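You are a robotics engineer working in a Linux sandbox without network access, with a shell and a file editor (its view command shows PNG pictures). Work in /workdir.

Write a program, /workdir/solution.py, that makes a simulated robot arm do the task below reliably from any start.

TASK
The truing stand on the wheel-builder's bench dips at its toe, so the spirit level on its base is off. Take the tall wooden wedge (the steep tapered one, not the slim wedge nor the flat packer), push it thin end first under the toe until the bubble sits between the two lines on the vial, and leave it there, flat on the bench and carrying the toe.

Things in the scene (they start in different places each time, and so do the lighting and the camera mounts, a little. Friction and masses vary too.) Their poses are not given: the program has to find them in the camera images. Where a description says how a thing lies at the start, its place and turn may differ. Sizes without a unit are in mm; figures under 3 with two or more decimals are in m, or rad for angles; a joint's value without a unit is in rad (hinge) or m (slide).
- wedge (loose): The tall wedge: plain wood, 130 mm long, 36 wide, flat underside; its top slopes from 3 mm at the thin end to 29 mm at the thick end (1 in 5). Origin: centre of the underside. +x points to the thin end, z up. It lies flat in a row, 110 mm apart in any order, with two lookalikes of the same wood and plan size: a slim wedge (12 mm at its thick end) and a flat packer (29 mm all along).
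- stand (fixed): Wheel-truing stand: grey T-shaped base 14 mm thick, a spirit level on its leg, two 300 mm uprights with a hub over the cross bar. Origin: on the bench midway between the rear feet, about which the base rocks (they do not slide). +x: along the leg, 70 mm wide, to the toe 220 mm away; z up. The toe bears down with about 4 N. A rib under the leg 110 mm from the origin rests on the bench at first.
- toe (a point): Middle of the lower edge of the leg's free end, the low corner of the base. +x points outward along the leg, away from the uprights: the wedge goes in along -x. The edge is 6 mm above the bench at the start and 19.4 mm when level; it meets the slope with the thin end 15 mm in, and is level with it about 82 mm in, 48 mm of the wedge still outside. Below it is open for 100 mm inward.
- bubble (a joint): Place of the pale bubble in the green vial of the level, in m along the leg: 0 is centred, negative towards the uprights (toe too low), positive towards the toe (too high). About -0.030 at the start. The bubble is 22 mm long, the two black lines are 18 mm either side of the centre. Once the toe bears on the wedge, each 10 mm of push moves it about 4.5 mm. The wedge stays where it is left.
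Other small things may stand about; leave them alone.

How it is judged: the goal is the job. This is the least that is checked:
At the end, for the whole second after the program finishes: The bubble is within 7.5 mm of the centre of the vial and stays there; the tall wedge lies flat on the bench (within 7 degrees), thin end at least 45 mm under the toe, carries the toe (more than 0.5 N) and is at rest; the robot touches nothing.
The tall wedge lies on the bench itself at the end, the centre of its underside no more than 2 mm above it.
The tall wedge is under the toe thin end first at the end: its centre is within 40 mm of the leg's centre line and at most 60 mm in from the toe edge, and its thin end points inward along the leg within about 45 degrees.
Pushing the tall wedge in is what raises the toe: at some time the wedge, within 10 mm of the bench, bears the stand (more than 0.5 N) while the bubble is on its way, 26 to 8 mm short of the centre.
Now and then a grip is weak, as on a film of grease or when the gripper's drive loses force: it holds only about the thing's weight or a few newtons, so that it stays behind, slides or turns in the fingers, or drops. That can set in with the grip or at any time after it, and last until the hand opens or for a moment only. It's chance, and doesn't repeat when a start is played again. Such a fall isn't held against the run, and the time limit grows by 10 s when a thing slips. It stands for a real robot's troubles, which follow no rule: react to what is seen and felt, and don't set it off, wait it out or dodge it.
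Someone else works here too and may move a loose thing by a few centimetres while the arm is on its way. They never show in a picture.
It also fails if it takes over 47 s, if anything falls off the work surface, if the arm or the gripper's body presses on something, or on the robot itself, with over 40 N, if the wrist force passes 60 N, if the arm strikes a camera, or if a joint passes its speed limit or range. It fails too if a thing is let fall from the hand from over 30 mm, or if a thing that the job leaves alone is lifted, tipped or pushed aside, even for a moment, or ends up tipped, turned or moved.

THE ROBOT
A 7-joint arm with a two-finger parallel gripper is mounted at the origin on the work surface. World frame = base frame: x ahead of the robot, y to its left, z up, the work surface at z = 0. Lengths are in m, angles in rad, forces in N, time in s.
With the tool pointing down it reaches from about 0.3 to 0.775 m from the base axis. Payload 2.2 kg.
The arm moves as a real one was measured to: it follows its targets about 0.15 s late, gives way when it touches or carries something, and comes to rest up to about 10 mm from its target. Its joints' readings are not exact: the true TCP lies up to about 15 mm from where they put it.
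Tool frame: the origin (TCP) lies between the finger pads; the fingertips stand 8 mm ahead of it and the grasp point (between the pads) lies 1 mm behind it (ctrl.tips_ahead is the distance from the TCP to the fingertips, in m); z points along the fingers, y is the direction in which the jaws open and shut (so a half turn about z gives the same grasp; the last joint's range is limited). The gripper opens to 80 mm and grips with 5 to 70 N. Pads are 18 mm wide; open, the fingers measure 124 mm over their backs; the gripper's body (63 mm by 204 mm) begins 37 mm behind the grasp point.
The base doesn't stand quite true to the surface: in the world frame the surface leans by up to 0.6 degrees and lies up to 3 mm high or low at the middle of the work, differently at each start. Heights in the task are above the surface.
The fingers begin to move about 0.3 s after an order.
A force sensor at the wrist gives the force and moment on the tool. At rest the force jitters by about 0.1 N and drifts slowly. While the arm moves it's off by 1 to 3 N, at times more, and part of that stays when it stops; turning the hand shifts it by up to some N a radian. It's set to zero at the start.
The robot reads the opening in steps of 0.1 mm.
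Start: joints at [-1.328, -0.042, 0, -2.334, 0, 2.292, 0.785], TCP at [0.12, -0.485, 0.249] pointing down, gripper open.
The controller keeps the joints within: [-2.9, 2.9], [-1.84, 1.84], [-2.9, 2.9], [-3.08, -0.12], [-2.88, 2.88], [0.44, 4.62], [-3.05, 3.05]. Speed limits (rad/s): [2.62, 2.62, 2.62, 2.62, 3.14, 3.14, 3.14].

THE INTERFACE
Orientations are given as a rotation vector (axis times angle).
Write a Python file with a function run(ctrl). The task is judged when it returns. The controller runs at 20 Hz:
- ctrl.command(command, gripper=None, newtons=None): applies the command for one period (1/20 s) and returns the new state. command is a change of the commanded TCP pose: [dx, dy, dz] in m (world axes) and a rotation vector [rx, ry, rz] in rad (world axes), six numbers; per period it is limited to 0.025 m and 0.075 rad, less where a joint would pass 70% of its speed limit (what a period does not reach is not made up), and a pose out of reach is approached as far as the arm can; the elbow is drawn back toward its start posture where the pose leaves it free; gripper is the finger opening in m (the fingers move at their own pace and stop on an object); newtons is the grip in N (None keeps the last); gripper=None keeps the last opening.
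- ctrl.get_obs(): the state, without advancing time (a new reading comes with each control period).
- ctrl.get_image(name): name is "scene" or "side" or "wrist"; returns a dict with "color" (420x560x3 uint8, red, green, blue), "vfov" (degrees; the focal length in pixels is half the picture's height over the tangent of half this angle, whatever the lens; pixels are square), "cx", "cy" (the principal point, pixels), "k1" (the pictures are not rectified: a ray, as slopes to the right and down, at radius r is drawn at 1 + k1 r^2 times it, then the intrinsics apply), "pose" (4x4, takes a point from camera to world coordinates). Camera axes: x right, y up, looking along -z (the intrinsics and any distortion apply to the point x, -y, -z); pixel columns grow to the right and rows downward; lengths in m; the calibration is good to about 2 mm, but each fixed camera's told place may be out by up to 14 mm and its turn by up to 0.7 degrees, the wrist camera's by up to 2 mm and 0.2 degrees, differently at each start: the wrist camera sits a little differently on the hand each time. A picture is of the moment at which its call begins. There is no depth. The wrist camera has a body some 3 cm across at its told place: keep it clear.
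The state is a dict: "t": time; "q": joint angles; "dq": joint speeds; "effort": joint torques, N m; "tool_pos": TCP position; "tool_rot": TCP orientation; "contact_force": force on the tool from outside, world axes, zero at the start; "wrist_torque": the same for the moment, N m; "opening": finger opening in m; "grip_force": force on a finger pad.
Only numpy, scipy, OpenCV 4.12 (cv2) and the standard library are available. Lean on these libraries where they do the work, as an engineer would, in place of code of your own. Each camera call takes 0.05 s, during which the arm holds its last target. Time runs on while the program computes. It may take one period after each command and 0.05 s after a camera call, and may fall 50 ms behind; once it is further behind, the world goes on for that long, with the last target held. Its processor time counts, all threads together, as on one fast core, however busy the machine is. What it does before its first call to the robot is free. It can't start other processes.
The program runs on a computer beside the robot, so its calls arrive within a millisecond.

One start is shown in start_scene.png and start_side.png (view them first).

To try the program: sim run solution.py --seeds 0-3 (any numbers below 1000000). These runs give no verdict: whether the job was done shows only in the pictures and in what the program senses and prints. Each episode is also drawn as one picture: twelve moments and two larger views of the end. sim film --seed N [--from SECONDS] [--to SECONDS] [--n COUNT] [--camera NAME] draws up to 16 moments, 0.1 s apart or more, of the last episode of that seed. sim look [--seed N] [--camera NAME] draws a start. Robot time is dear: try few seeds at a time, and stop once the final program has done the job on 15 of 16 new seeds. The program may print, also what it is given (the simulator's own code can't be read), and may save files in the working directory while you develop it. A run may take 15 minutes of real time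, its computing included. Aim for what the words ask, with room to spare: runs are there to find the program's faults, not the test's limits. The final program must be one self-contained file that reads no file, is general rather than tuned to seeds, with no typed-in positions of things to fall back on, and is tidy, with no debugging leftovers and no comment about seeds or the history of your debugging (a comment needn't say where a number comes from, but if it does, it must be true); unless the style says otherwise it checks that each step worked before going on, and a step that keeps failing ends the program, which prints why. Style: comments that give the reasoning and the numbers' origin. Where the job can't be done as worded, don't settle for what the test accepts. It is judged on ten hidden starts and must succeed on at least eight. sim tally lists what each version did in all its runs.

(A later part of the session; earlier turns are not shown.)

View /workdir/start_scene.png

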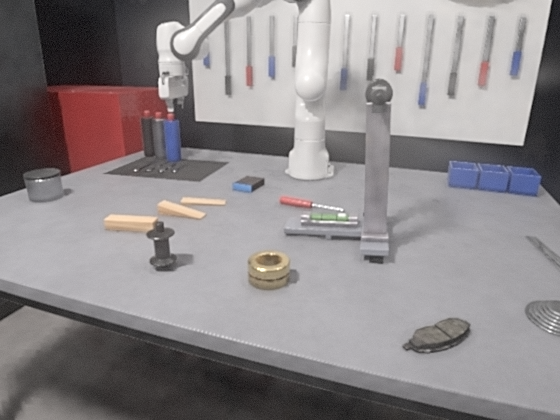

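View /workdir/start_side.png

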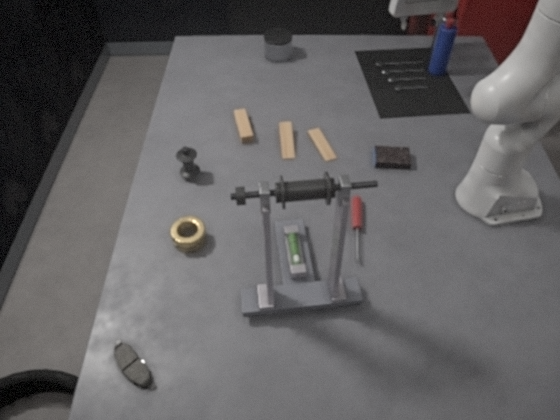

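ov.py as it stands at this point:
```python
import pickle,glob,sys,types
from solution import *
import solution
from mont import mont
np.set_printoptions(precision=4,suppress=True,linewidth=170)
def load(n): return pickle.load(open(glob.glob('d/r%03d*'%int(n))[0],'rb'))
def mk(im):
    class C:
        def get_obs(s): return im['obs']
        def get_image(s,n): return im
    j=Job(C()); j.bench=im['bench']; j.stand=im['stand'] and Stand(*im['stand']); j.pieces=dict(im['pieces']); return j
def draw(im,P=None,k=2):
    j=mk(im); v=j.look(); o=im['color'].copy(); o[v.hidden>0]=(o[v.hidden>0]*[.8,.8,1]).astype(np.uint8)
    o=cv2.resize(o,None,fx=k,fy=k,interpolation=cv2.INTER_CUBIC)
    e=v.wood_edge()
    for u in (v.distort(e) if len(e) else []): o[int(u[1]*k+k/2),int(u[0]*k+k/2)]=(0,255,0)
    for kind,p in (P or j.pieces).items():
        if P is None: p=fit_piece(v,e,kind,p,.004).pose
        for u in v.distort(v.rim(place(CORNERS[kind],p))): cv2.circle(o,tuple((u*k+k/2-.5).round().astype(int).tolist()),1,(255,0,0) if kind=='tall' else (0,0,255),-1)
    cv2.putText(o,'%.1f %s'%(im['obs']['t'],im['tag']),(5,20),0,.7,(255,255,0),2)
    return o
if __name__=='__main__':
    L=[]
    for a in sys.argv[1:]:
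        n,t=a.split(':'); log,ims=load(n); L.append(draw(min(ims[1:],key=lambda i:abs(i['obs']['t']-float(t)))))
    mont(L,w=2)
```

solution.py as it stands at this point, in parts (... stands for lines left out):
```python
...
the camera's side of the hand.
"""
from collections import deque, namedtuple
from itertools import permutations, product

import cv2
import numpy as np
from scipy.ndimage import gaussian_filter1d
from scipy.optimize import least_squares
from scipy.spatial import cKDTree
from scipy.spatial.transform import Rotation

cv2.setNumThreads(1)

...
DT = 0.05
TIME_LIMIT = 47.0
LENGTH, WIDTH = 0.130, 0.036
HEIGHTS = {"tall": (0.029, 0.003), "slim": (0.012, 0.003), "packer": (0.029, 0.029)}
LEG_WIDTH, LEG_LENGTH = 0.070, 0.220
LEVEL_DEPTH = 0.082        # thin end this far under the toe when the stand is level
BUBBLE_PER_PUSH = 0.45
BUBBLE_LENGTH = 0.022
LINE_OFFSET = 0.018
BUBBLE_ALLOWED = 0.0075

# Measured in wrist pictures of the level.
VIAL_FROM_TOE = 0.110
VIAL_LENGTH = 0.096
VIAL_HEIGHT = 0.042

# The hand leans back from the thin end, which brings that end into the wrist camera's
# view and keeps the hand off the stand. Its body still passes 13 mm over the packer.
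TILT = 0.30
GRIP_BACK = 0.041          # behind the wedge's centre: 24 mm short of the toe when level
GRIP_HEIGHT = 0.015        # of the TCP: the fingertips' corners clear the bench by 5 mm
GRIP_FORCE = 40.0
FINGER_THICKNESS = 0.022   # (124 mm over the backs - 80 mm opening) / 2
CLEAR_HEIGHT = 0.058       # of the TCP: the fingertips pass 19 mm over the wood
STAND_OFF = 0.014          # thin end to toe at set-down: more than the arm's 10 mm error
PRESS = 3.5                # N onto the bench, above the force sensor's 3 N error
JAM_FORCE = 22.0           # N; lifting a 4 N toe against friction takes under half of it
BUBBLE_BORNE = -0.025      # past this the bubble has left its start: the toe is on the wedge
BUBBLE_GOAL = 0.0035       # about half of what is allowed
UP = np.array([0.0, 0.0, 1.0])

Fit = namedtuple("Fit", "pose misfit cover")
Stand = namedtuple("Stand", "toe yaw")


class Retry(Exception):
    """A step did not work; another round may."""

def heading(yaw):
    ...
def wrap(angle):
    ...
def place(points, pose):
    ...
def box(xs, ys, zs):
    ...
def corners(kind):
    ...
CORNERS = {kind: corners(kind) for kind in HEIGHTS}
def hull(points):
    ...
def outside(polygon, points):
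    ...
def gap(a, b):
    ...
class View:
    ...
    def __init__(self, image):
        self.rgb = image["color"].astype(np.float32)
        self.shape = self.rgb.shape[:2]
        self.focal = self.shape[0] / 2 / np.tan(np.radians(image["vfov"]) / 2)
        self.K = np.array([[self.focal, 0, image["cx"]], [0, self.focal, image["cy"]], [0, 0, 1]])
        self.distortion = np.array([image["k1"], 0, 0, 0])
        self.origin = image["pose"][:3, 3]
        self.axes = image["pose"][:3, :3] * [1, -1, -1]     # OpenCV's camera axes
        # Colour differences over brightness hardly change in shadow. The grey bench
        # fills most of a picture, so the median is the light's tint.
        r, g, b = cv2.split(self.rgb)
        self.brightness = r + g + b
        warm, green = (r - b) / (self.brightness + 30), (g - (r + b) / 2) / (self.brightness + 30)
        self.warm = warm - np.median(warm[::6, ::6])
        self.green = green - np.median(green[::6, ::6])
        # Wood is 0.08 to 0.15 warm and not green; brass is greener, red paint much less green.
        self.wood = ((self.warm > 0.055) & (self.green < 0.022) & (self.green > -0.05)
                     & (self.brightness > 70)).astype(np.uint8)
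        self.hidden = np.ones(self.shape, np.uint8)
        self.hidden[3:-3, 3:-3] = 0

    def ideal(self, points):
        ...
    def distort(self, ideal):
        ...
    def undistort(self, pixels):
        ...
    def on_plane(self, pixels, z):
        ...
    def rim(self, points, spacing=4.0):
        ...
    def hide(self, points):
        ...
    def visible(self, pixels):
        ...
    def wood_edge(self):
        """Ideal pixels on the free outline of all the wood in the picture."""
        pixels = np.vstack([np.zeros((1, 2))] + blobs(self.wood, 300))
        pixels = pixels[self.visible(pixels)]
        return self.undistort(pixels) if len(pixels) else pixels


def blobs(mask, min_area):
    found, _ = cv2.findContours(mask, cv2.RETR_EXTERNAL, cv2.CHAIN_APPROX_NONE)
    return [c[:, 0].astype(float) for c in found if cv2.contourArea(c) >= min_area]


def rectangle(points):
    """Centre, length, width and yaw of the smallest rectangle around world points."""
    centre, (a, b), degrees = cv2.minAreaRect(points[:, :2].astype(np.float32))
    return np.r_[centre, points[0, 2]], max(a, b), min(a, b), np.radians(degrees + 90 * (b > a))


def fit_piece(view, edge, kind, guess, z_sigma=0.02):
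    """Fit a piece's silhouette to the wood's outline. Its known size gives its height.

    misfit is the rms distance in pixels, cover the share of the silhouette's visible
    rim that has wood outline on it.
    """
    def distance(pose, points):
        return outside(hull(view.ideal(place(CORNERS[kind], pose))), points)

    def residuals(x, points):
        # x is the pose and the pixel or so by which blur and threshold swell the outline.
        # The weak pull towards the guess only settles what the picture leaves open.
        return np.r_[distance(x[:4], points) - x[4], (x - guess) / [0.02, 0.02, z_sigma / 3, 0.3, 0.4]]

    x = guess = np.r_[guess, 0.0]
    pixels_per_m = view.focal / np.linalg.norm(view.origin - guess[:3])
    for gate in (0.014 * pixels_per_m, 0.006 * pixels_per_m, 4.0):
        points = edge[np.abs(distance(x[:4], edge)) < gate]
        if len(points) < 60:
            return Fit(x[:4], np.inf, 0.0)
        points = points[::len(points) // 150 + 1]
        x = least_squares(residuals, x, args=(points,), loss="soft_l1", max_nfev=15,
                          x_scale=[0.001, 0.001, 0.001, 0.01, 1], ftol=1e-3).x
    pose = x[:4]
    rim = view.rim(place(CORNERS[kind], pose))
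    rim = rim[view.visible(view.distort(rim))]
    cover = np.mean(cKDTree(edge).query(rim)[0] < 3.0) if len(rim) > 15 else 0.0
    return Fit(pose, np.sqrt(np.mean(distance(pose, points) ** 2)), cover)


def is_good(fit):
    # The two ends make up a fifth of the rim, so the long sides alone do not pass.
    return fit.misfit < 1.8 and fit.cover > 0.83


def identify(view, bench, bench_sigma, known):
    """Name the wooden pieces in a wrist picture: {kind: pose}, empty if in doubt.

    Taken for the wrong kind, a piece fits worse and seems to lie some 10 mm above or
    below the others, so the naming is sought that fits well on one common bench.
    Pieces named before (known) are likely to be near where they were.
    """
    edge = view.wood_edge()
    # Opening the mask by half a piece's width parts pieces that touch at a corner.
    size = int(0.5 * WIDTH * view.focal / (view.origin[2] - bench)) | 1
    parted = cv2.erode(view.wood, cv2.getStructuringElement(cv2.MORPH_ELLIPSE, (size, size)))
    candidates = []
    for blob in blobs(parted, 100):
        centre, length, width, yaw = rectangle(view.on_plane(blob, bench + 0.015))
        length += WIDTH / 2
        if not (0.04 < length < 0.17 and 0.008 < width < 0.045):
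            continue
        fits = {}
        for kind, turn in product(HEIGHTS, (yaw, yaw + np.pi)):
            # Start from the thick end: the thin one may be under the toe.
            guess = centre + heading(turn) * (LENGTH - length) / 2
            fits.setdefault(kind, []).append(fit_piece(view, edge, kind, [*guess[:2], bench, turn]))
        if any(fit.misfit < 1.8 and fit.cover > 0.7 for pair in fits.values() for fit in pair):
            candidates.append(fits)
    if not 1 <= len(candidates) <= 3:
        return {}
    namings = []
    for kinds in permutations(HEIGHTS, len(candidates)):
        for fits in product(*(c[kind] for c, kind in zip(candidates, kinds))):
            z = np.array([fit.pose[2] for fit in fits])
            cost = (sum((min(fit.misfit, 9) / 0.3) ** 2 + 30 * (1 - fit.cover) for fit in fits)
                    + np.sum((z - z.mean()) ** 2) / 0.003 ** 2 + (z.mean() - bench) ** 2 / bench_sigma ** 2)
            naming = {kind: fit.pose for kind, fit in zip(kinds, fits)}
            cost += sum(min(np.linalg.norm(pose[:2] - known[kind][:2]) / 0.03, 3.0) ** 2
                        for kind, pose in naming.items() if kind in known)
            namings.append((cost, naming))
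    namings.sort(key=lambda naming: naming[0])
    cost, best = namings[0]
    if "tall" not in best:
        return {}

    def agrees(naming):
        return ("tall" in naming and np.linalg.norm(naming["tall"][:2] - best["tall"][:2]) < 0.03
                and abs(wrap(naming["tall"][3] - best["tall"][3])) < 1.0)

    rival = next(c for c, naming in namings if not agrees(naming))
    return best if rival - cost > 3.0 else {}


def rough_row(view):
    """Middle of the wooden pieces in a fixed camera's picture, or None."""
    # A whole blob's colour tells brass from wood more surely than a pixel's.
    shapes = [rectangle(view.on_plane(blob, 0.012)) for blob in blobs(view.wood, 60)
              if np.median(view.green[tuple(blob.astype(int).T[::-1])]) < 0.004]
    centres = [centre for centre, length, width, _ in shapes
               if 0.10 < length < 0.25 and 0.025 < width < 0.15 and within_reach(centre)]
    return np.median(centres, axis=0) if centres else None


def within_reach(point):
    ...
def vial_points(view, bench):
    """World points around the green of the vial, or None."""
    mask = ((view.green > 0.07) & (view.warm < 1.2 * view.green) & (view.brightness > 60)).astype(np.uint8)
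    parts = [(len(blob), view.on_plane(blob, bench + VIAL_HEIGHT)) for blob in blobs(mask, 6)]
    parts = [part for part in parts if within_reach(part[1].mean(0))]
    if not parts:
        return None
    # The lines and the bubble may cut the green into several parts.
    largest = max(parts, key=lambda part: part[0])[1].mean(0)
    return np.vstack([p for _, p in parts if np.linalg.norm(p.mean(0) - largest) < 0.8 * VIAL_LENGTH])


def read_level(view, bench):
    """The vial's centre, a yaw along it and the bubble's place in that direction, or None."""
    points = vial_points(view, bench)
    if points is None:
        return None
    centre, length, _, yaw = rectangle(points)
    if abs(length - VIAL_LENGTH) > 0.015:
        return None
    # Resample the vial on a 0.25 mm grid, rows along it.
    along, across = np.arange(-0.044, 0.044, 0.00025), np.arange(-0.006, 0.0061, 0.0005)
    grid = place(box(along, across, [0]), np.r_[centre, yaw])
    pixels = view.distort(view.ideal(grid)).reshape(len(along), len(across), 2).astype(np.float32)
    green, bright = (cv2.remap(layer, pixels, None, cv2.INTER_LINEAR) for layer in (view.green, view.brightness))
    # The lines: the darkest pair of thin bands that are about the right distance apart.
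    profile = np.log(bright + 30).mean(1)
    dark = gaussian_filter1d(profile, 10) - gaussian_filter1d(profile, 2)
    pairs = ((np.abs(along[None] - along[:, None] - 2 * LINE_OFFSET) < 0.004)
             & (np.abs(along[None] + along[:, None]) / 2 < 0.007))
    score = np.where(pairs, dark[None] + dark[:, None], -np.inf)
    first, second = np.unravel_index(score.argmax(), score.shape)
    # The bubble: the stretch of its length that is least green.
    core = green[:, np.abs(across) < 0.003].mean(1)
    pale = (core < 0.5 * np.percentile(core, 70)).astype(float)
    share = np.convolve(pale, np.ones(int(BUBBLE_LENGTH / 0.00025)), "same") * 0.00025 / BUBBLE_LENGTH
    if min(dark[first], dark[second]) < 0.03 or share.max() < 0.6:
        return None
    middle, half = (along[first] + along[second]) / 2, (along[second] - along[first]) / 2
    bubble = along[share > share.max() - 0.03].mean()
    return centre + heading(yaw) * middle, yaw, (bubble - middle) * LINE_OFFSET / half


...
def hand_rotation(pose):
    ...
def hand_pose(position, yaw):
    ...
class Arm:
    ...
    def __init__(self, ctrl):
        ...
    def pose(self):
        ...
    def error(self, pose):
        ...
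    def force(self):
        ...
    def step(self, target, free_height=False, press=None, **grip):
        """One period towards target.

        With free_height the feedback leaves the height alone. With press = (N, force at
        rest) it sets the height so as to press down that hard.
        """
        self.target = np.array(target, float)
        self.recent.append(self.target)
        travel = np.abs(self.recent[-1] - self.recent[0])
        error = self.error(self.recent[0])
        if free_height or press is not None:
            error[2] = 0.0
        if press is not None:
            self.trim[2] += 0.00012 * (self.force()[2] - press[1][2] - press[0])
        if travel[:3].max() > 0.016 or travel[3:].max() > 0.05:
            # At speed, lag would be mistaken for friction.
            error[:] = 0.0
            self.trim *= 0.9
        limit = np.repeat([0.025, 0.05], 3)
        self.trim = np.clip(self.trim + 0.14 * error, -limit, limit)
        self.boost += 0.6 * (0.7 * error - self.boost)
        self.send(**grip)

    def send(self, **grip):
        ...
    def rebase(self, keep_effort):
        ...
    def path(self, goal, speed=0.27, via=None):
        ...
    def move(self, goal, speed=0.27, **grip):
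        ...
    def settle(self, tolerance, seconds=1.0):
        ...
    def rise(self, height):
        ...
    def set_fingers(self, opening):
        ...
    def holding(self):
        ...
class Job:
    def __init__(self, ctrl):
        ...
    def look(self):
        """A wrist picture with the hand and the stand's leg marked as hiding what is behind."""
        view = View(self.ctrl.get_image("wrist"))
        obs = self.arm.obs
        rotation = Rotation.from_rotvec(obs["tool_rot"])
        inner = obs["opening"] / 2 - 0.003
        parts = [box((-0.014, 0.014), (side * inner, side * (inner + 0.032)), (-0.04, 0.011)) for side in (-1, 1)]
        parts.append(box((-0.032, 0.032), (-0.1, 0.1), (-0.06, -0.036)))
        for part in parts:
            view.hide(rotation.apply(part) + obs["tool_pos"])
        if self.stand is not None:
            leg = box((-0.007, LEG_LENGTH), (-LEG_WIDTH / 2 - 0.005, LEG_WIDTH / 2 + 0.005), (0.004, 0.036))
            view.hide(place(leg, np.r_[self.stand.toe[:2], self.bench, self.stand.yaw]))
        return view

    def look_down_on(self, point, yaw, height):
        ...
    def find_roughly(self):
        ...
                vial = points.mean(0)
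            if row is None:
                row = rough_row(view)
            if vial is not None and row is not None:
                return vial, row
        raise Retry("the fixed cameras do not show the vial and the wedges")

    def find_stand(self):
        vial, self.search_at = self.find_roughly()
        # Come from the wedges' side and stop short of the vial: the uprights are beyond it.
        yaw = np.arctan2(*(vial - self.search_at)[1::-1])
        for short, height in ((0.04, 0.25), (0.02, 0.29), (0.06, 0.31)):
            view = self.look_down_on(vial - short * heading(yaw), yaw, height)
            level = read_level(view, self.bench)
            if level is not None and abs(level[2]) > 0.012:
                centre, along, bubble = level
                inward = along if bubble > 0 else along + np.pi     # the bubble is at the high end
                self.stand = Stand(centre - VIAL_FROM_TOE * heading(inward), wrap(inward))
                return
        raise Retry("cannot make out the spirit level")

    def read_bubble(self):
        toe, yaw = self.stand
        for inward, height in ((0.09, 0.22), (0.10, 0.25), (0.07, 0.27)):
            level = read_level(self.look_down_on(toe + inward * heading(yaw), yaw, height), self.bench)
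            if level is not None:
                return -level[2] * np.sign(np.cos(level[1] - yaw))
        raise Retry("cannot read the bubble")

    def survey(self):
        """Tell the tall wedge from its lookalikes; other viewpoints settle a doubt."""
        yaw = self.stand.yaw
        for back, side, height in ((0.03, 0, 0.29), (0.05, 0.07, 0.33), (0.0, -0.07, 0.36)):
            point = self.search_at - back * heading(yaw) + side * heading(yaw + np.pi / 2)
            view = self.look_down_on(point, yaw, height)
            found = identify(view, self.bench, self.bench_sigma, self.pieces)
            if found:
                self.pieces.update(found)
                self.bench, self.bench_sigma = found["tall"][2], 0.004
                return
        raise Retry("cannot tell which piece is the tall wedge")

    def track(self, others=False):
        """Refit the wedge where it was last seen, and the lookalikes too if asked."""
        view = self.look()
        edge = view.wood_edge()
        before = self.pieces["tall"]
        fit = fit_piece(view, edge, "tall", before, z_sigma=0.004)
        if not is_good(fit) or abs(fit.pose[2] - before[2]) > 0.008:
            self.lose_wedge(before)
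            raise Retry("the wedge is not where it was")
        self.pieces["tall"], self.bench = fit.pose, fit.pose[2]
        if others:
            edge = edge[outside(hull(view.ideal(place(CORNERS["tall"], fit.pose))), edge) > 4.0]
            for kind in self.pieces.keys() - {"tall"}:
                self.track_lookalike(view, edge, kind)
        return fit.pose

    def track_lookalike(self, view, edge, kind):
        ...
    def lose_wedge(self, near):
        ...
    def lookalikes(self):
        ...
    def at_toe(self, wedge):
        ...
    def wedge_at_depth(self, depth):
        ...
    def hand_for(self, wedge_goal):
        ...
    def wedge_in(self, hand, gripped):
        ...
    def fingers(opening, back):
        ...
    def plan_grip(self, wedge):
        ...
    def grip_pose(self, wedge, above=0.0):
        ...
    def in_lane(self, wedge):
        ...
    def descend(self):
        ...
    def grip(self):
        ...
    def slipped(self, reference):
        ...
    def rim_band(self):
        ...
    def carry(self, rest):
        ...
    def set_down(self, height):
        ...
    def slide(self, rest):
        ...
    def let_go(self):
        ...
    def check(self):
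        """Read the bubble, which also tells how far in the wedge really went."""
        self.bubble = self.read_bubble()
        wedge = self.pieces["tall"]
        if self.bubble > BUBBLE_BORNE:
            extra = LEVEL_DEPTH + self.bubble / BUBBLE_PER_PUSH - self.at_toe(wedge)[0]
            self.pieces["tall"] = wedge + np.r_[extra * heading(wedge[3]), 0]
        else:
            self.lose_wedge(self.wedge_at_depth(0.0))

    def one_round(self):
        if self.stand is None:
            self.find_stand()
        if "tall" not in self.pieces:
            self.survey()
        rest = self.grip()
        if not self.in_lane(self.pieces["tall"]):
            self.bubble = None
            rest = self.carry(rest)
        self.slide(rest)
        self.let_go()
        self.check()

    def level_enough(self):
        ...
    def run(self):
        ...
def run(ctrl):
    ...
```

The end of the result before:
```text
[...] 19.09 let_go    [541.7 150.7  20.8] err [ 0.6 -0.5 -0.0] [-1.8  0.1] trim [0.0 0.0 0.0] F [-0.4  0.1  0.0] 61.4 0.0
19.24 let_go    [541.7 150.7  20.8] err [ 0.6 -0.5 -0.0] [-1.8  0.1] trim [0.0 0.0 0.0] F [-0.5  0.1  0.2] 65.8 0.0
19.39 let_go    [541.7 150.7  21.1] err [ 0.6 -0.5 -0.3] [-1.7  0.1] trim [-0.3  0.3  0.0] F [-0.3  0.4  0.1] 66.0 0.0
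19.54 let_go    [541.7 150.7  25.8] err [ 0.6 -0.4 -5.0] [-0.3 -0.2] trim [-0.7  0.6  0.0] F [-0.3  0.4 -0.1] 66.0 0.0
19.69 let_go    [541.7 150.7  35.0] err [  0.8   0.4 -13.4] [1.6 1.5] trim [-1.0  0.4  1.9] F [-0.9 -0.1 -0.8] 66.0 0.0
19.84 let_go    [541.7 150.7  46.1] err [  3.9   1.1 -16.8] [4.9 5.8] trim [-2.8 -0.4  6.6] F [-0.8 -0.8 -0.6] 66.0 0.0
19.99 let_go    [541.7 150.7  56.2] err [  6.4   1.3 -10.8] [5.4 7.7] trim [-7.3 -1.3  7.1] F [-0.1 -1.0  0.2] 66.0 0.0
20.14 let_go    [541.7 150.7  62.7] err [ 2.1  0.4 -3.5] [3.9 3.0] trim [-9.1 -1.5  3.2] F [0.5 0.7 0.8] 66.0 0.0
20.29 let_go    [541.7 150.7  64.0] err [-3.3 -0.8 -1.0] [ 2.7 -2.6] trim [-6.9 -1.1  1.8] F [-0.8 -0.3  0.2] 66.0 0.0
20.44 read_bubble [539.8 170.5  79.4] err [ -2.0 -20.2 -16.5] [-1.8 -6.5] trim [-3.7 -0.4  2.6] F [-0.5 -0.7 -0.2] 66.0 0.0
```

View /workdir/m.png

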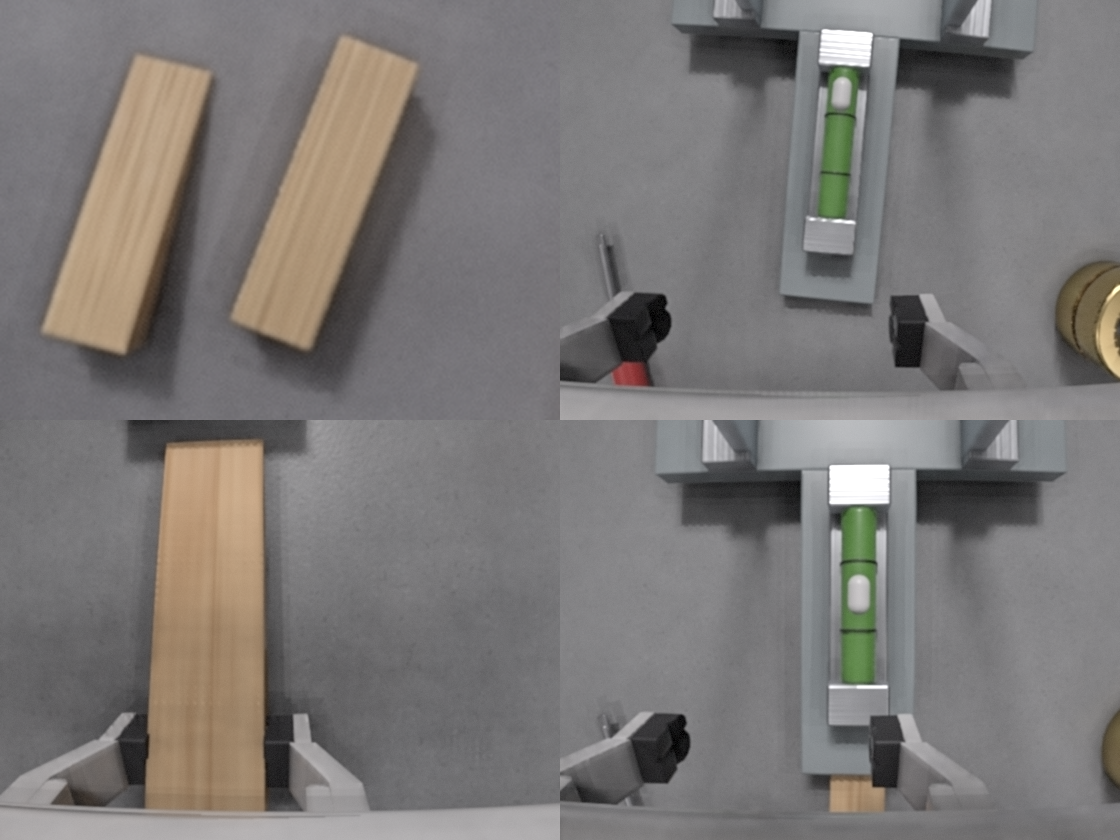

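```bash
cd /workdir; cat > ed.py <<'E'
s=open('solution.py').read()
def rep(a,b):
    global s
    assert s.count(a)==1,(s.count(a),a); s=s.replace(a,b)
def between(a,b,new):
    global s
    i=s.index(a); j=s.index(b,i); s=s[:i]+new+s[j:]
def save(): open('solution.py','w').write(s)
E
python3 - <<'E'
from ed import *
rep('''VIAL_FROM_TOE = 0.110
VIAL_LENGTH = 0.096
VIAL_HEIGHT = 0.042''','''VIAL_FROM_TOE = 0.108
VIAL_LENGTH = 0.095
VIAL_HEIGHT = 0.056''')
rep('"pose misfit cover")','"pose misfit cover")')
rep("from scipy.ndimage import gaussian_filter1d","from scipy.ndimage import gaussian_filter1d, grey_closing")
between("        self.wood = (","        self.hidden =",'''        wood = (self.warm > 0.045) & (self.green < 0.022) & (self.green > -0.05) & (self.brightness > 60)
        # Colour is blurred by some 2 pixels and bleeds into shadows: the true edge is
        # where it has fallen to about half of its strength close by.
        strength = self.warm * (self.brightness + 30)
        self.wood = (wood & (strength > 0.55 * cv2.dilate(strength, disc(7)))).astype(np.uint8)
''')
rep('''def blobs(mask''','''def disc(size):
    return cv2.getStructuringElement(cv2.MORPH_ELLIPSE, (size, size))


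def blobs(mask''')
between("def identify(","def rough_row(",'''def find_pieces(views, bench, z_sigma):
    """For each wooden thing, every kind's fits to it: per direction, one for each view."""
    first, edges = views[0], [view.wood_edge() for view in views]
    # Eroding the mask by half a piece's width parts pieces that touch at a corner.
    parted = cv2.erode(first.wood, disc(int(0.5 * WIDTH * first.focal / (first.origin[2] - bench)) | 1))
    things = []
    for blob in blobs(parted, 100):
        centre, length, width, yaw = rectangle(first.on_plane(blob, bench + 0.015))
        length += WIDTH / 2
        if not (0.035 < length < 0.17 and 0.008 < width < 0.05):
            continue
        thing = {kind: [] for kind in HEIGHTS}
        for kind, turn in product(HEIGHTS, (yaw, yaw + np.pi)):
            # Start from the thick end: the thin one may be under the toe.
            guess = np.r_[(centre + heading(turn) * (LENGTH - length) / 2)[:2], bench, turn]
            fits = []
            for view, edge in zip(views, edges):
                fits.append(fit_piece(view, edge, kind, guess, z_sigma))
                guess = np.r_[fits[-1].pose[:2], bench, fits[-1].pose[3]]
            thing[kind].append(fits)
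        if any(is_good(fits[0]) for options in thing.values() for fits in options):
            things.append(thing)
    return things


def rank_namings(things, bench, bench_sigma, known):
    """Every way to name the things, likeliest first, as (cost, {kind: its fits}).

    Taken for the wrong kind, a piece fits worse, seems to lie some 10 mm above or below
    the others, and, its top having another slope, seems to turn between two viewpoints.
    Pieces named before (known) are likely to be near where they were.
    """
    ranking = []
    for kinds in permutations(HEIGHTS, len(things)):
        for choice in product(*(thing[kind] for thing, kind in zip(things, kinds))):
            poses = np.array([[fit.pose for fit in fits] for fits in choice])
            z, yaw = poses[..., 2], poses[..., 3]
            cost = (sum((min(fit.misfit, 3) / 0.3) ** 2 + 30 * (1 - fit.cover) for fits in choice for fit in fits)
                    + np.sum((z - z.mean(0)) ** 2) / 0.003 ** 2 + (z.mean() - bench) ** 2 / bench_sigma ** 2
                    + np.sum(np.ptp(yaw, axis=1) ** 2) / 0.012 ** 2
                    + sum(min(np.linalg.norm(pose[:2] - known[kind][:2]) / 0.03, 4.0) ** 2
                          for kind, pose in zip(kinds, poses[:, -1]) if kind in known))
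            ranking.append((cost, dict(zip(kinds, choice))))
    return sorted(ranking, key=lambda naming: naming[0])


def identify(views, bench, bench_sigma, known):
    """Name the wooden pieces seen in two wrist pictures: {kind: pose}, empty if in doubt."""
    things = find_pieces(views, bench, 3 * bench_sigma)
    if not 1 <= len(things) <= 3:
        return {}
    ranking = rank_namings(things, bench, bench_sigma, known)
    cost, best = ranking[0]
    if "tall" not in best or not all(is_good(fit) for fit in best["tall"]):
        return {}
    rival = next(c for c, naming in ranking if naming.get("tall") is not best["tall"])
    if rival - cost < 8.0:
        return {}
    return {kind: (fits[-1] if is_good(fits[-1]) else fits[0]).pose for kind, fits in best.items()}


''')
rep("def fit_piece(view, edge, kind, guess, z_sigma=0.02):","def fit_piece(view, edge, kind, guess, z_sigma):")
between("    profile = np.log","    score = np.where",'''    profile = gaussian_filter1d(np.log(bright + 30).mean(1), 1.5)
    dark = grey_closing(profile, 17) - profile
    pairs = ((np.abs(along[None] - along[:, None] - 2 * LINE_OFFSET * length / VIAL_LENGTH) < 0.004)
             & (np.abs(along[None] + along[:, None]) / 2 < 0.006))
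''')
rep("abs(length - VIAL_LENGTH) > 0.015","abs(length - VIAL_LENGTH) > 0.016")
rep("dark[second]) < 0.03","dark[second]) < 0.08")
rep('''    return centre + heading(yaw) * middle, yaw, (bubble - middle) * LINE_OFFSET / half''','''    # The lines' known spacing gives the scale, and so the true distance from the camera.
    scale = LINE_OFFSET / half
    return view.origin + scale * (centre + heading(yaw) * middle - view.origin), yaw, scale * (bubble - middle)''')
rep("0.7 * error - self.boost","0.5 * error - self.boost")
between("        parts = [box((-0.014","        for part in parts",'''        parts = [box((-0.012, 0.012), (side * inner, side * (inner + width)), zs) for side in (-1, 1)
                 for width, zs in ((0.024, (-0.02, 0.011)), (0.032, (-0.04, -0.01)))]
        parts.append(box((-0.017, 0.017), (-0.1, 0.1), (-0.06, -0.036)))    # the body's narrow underside
''')
rep("leg = box((-0.007, LEG_LENGTH)","leg = box((-0.005, LEG_LENGTH)")
between("    def survey(","    def track(",'''    def survey(self):
        """Tell the tall wedge from its lookalikes, from two viewpoints or more."""
        yaw, views = self.stand.yaw, []
        for side, back, height in ((-0.05, 0.035, 0.29), (0.05, 0.035, 0.29), (-0.04, 0.07, 0.33), (0.09, 0.0, 0.35)):
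            point = self.search_at - back * heading(yaw) + side * heading(yaw + np.pi / 2)
            views.append(self.look_down_on(point, yaw, height))
            found = identify(views[-2:], self.bench, self.bench_sigma, self.pieces) if len(views) > 1 else {}
            if found:
                if not self.pieces:
                    self.bench, self.bench_sigma = np.mean([pose[2] for pose in found.values()]), 0.003
                self.pieces.update(found)
                return
        raise Retry("cannot tell which piece is the tall wedge")

''')
rep('''        before = self.pieces["tall"]
        fit = fit_piece(view, edge, "tall", before, z_sigma=0.004)
''','''        before = np.r_[self.pieces["tall"][:2], self.bench, self.pieces["tall"][3]]
        # Too little shows of a wedge under the toe to tell its height by its size.
        under_toe = self.in_lane(before) and self.at_toe(before)[0] > 0
        fit = fit_piece(view, edge, "tall", before, z_sigma=0.0001 if under_toe else 0.004)
''')
save()
E
cat > t7.py <<'E'
from ov import *
import time
for n in map(int,sys.argv[1:]):
    log,ims=load(n); print('run',n); k=0
    W=[i for i in ims if i['name']=='wrist']
    for a,i in enumerate(W):
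        j=mk(i); v=j.look()
        if i['tag'] in('find_stand','read_bubble'): print(' ',i['tag'],read_level(v,i['bench']))
        elif i['tag']=='survey' and k<1:
            k+=1
            for views in ([v],[v,mk(W[a+1]).look()]):
                t=time.time(); th=find_pieces(views,0,.036); r=rank_namings(th,0,.012,{}); t=time.time()-t
                riv=next(c for c,nm in r if nm.get('tall') is not r[0][1].get('tall'))
                print('  cost %.1f rival %.1f  %.2fs'%(r[0][0],riv,t))
                for kk,f in r[0][1].items(): print('     ',kk,[(x.pose,round(float(x.misfit),2),round(float(x.cover),2)) for x in f])
        elif 'tall' in i['pieces'] and i['tag'] in('grip','slide') and n!=2 and i['obs']['t']<23:
            f=fit_piece(v,v.wood_edge(),'tall',i['pieces']['tall'],.004 if i['obs']['t']<20 else .0001); print('  %.1f'%i['obs']['t'],f.pose,round(f.misfit,2),round(f.cover,2))
E
python3 t7.py 0 1 2 3; python3 ov.py 1:6.3 1:9.3 0:7 3:22.4
```

View /workdir/m.png

```text
run 0
  find_stand (array([0.6035, 0.1991, 0.0674]), np.float64(1.3112505059101722), np.float64(0.030117647058823527))
  cost 22.4 rival 49.3  0.15s
      tall [(array([ 0.4289, -0.2252,  0.0059,  1.5937]), 0.82, 1.0)]
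      packer [(array([ 0.6392, -0.229 ,  0.0074,  1.6515]), 1.06, 1.0)]
      slim [(array([ 0.5387, -0.1807,  0.0052,  2.0351]), 0.41, 1.0)]
  cost 68.8 rival 185.1  0.30s
      tall [(array([ 0.4289, -0.2252,  0.0059,  1.5937]), 0.82, 1.0), (array([ 0.4301, -0.2226,  0.0045,  1.5955]), 0.32, 1.0)]
      packer [(array([ 0.6392, -0.229 ,  0.0074,  1.6515]), 1.06, 1.0), (array([ 0.6415, -0.2256,  0.0054,  1.6581]), 0.39, 1.0)]
      slim [(array([ 0.5387, -0.1807,  0.0052,  2.0351]), 0.41, 1.0), (array([ 0.5388, -0.1781,  0.0074,  2.0448]), 1.94, 0.99)]
  7.0 [ 0.4301 -0.2226  0.0045  1.5955] 0.33 1.0
  8.7 [ 0.4305 -0.222   0.0055  1.596 ] 0.65 1.0
  9.5 [ 0.4305 -0.222   0.0054  1.5934] 0.66 1.0
  10.7 [ 0.4311 -0.2222  0.0065  1.5985] 1.26 0.99
  11.4 [ 0.4331 -0.2206  0.0046  1.6394] 0.58 1.0
  16.0 [0.5567 0.0244 0.0066 1.3118] 0.52 1.0
  read_bubble (array([0.6049, 0.2034, 0.0716]), np.float64(1.3041941942858983), np.float64(0.00047999999999999996))
run 1
  find_stand (array([0.6483, 0.1165, 0.0637]), np.float64(1.6248170265119055), np.float64(0.03))
  cost 21.9 rival 72.4  0.21s
      tall [(array([ 0.5101, -0.2145,  0.0014,  1.675 ]), 0.74, 1.0)]
      slim [(array([ 0.6642, -0.1837,  0.0009,  1.3697]), 1.09, 1.0)]
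      packer [(array([ 0.4333, -0.205 , -0.0019,  4.6514]), 0.43, 1.0)]
  cost 38.4 rival 156.8  0.37s
      tall [(array([ 0.5101, -0.2145,  0.0014,  1.675 ]), 0.74, 1.0), (array([ 0.511 , -0.2138,  0.0007,  1.6661]), 0.33, 1.0)]
      slim [(array([ 0.6642, -0.1837,  0.0009,  1.3697]), 1.09, 1.0), (array([ 0.6646, -0.1828,  0.003 ,  1.3692]), 0.9, 1.0)]
      packer [(array([ 0.4333, -0.205 , -0.0019,  4.6514]), 0.43, 1.0), (array([ 0.4344, -0.2045, -0.0002,  4.6404]), 0.63, 1.0)]
  5.9 [ 0.511  -0.2138  0.0007  1.6661] 0.33 1.0
  6.3 [ 0.5114 -0.2137  0.0009  1.6671] 0.38 1.0
  6.7 [ 0.5114 -0.2135  0.0011  1.668 ] 0.38 1.0
  7.1 [ 0.5115 -0.2131  0.0011  1.6679] 0.42 1.0
  7.5 [ 0.5116 -0.2131  0.0016  1.6668] 0.52 1.0
  7.9 [ 0.5122 -0.2137  0.0041  1.6674] 1.18 0.99
  8.5 [ 0.5125 -0.2139  0.0047  1.6674] 1.5 0.99
  9.3 [ 0.513  -0.2127  0.0027  1.6811] 0.99 0.99
  14.1 [ 0.6585 -0.0647  0.0055  1.6191] 0.61 1.0
  read_bubble (array([0.6498, 0.1201, 0.0685]), np.float64(1.623267528649481), np.float64(-0.0008513513513513513))
run 2
  find_stand (array([0.5065, 0.2709, 0.0637]), np.float64(1.826367180015596), np.float64(0.030119999999999997))
  cost 5.8 rival 49.1  0.15s
      slim [(array([ 0.6607, -0.2127, -0.0015,  1.6211]), 0.33, 1.0)]
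      tall [(array([ 0.4178, -0.2121,  0.004 ,  1.59  ]), 0.37, 1.0)]
      packer [(array([ 0.5012, -0.1884,  0.0022,  1.4709]), 0.34, 1.0)]
  cost 29.0 rival 159.8  0.32s
      slim [(array([ 0.6607, -0.2127, -0.0015,  1.6211]), 0.33, 1.0), (array([ 0.6575, -0.2108,  0.0068,  1.6233]), 0.8, 1.0)]
      tall [(array([ 0.4178, -0.2121,  0.004 ,  1.59  ]), 0.37, 1.0), (array([ 0.4193, -0.2097,  0.0055,  1.5943]), 0.52, 1.0)]
      packer [(array([ 0.5012, -0.1884,  0.0022,  1.4709]), 0.34, 1.0), (array([ 0.5021, -0.1859,  0.0054,  1.4672]), 1.07, 1.0)]
run 3
  find_stand (array([0.5726, 0.2782, 0.0637]), np.float64(1.337492762659595), np.float64(0.030239999999999996))
  cost 15.2 rival 38.3  0.13s
      slim [(array([ 0.4551, -0.2549,  0.0026,  1.7956]), 0.5, 1.0)]
      tall [(array([ 0.5515, -0.2359,  0.0034,  1.4896]), 0.8, 1.0)]
      packer [(array([ 0.637 , -0.2334,  0.0031,  1.822 ]), 0.69, 1.0)]
  cost 32.6 rival 135.5  0.31s
      slim [(array([ 0.4551, -0.2549,  0.0026,  1.7956]), 0.5, 1.0), (array([ 0.4508, -0.2525, -0.0048,  1.7961]), 0.41, 1.0)]
      tall [(array([ 0.5515, -0.2359,  0.0034,  1.4896]), 0.8, 1.0), (array([ 0.5515, -0.2351,  0.0019,  1.4794]), 0.65, 1.0)]
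      packer [(array([ 0.637 , -0.2334,  0.0031,  1.822 ]), 0.69, 1.0), (array([ 0.638 , -0.2325,  0.0024,  1.8215]), 0.77, 1.0)]
  6.7 [ 0.5515 -0.2351  0.0021  1.4793] 0.69 1.0
  7.1 [ 0.5516 -0.2351  0.0013  1.4835] 0.31 1.0
  7.5 [ 0.5518 -0.2348  0.0016  1.483 ] 0.45 1.0
  7.9 [ 0.5517 -0.2345  0.0014  1.4801] 0.46 1.0
  8.3 [ 0.5518 -0.2345  0.0015  1.4808] 0.51 1.0
  8.7 [ 0.5519 -0.2341  0.0018  1.4807] 0.69 1.0
  9.1 [ 0.5521 -0.2347  0.0031  1.4814] 1.04 1.0
  9.7 [ 0.5518 -0.2339  0.0017  1.4792] 0.79 1.0
  10.5 [ 0.5529 -0.2333  0.001   1.4963] 0.58 1.0
  15.8 [0.5291 0.1003 0.0031 1.3342] 0.34 1.0
  read_bubble (array([0.5729, 0.2831, 0.0696]), np.float64(1.3530922287447342), np.float64(0.0011920529801324503))
  22.4 [0.5544 0.1917 0.0058 1.3182] 0.37 1.0
```

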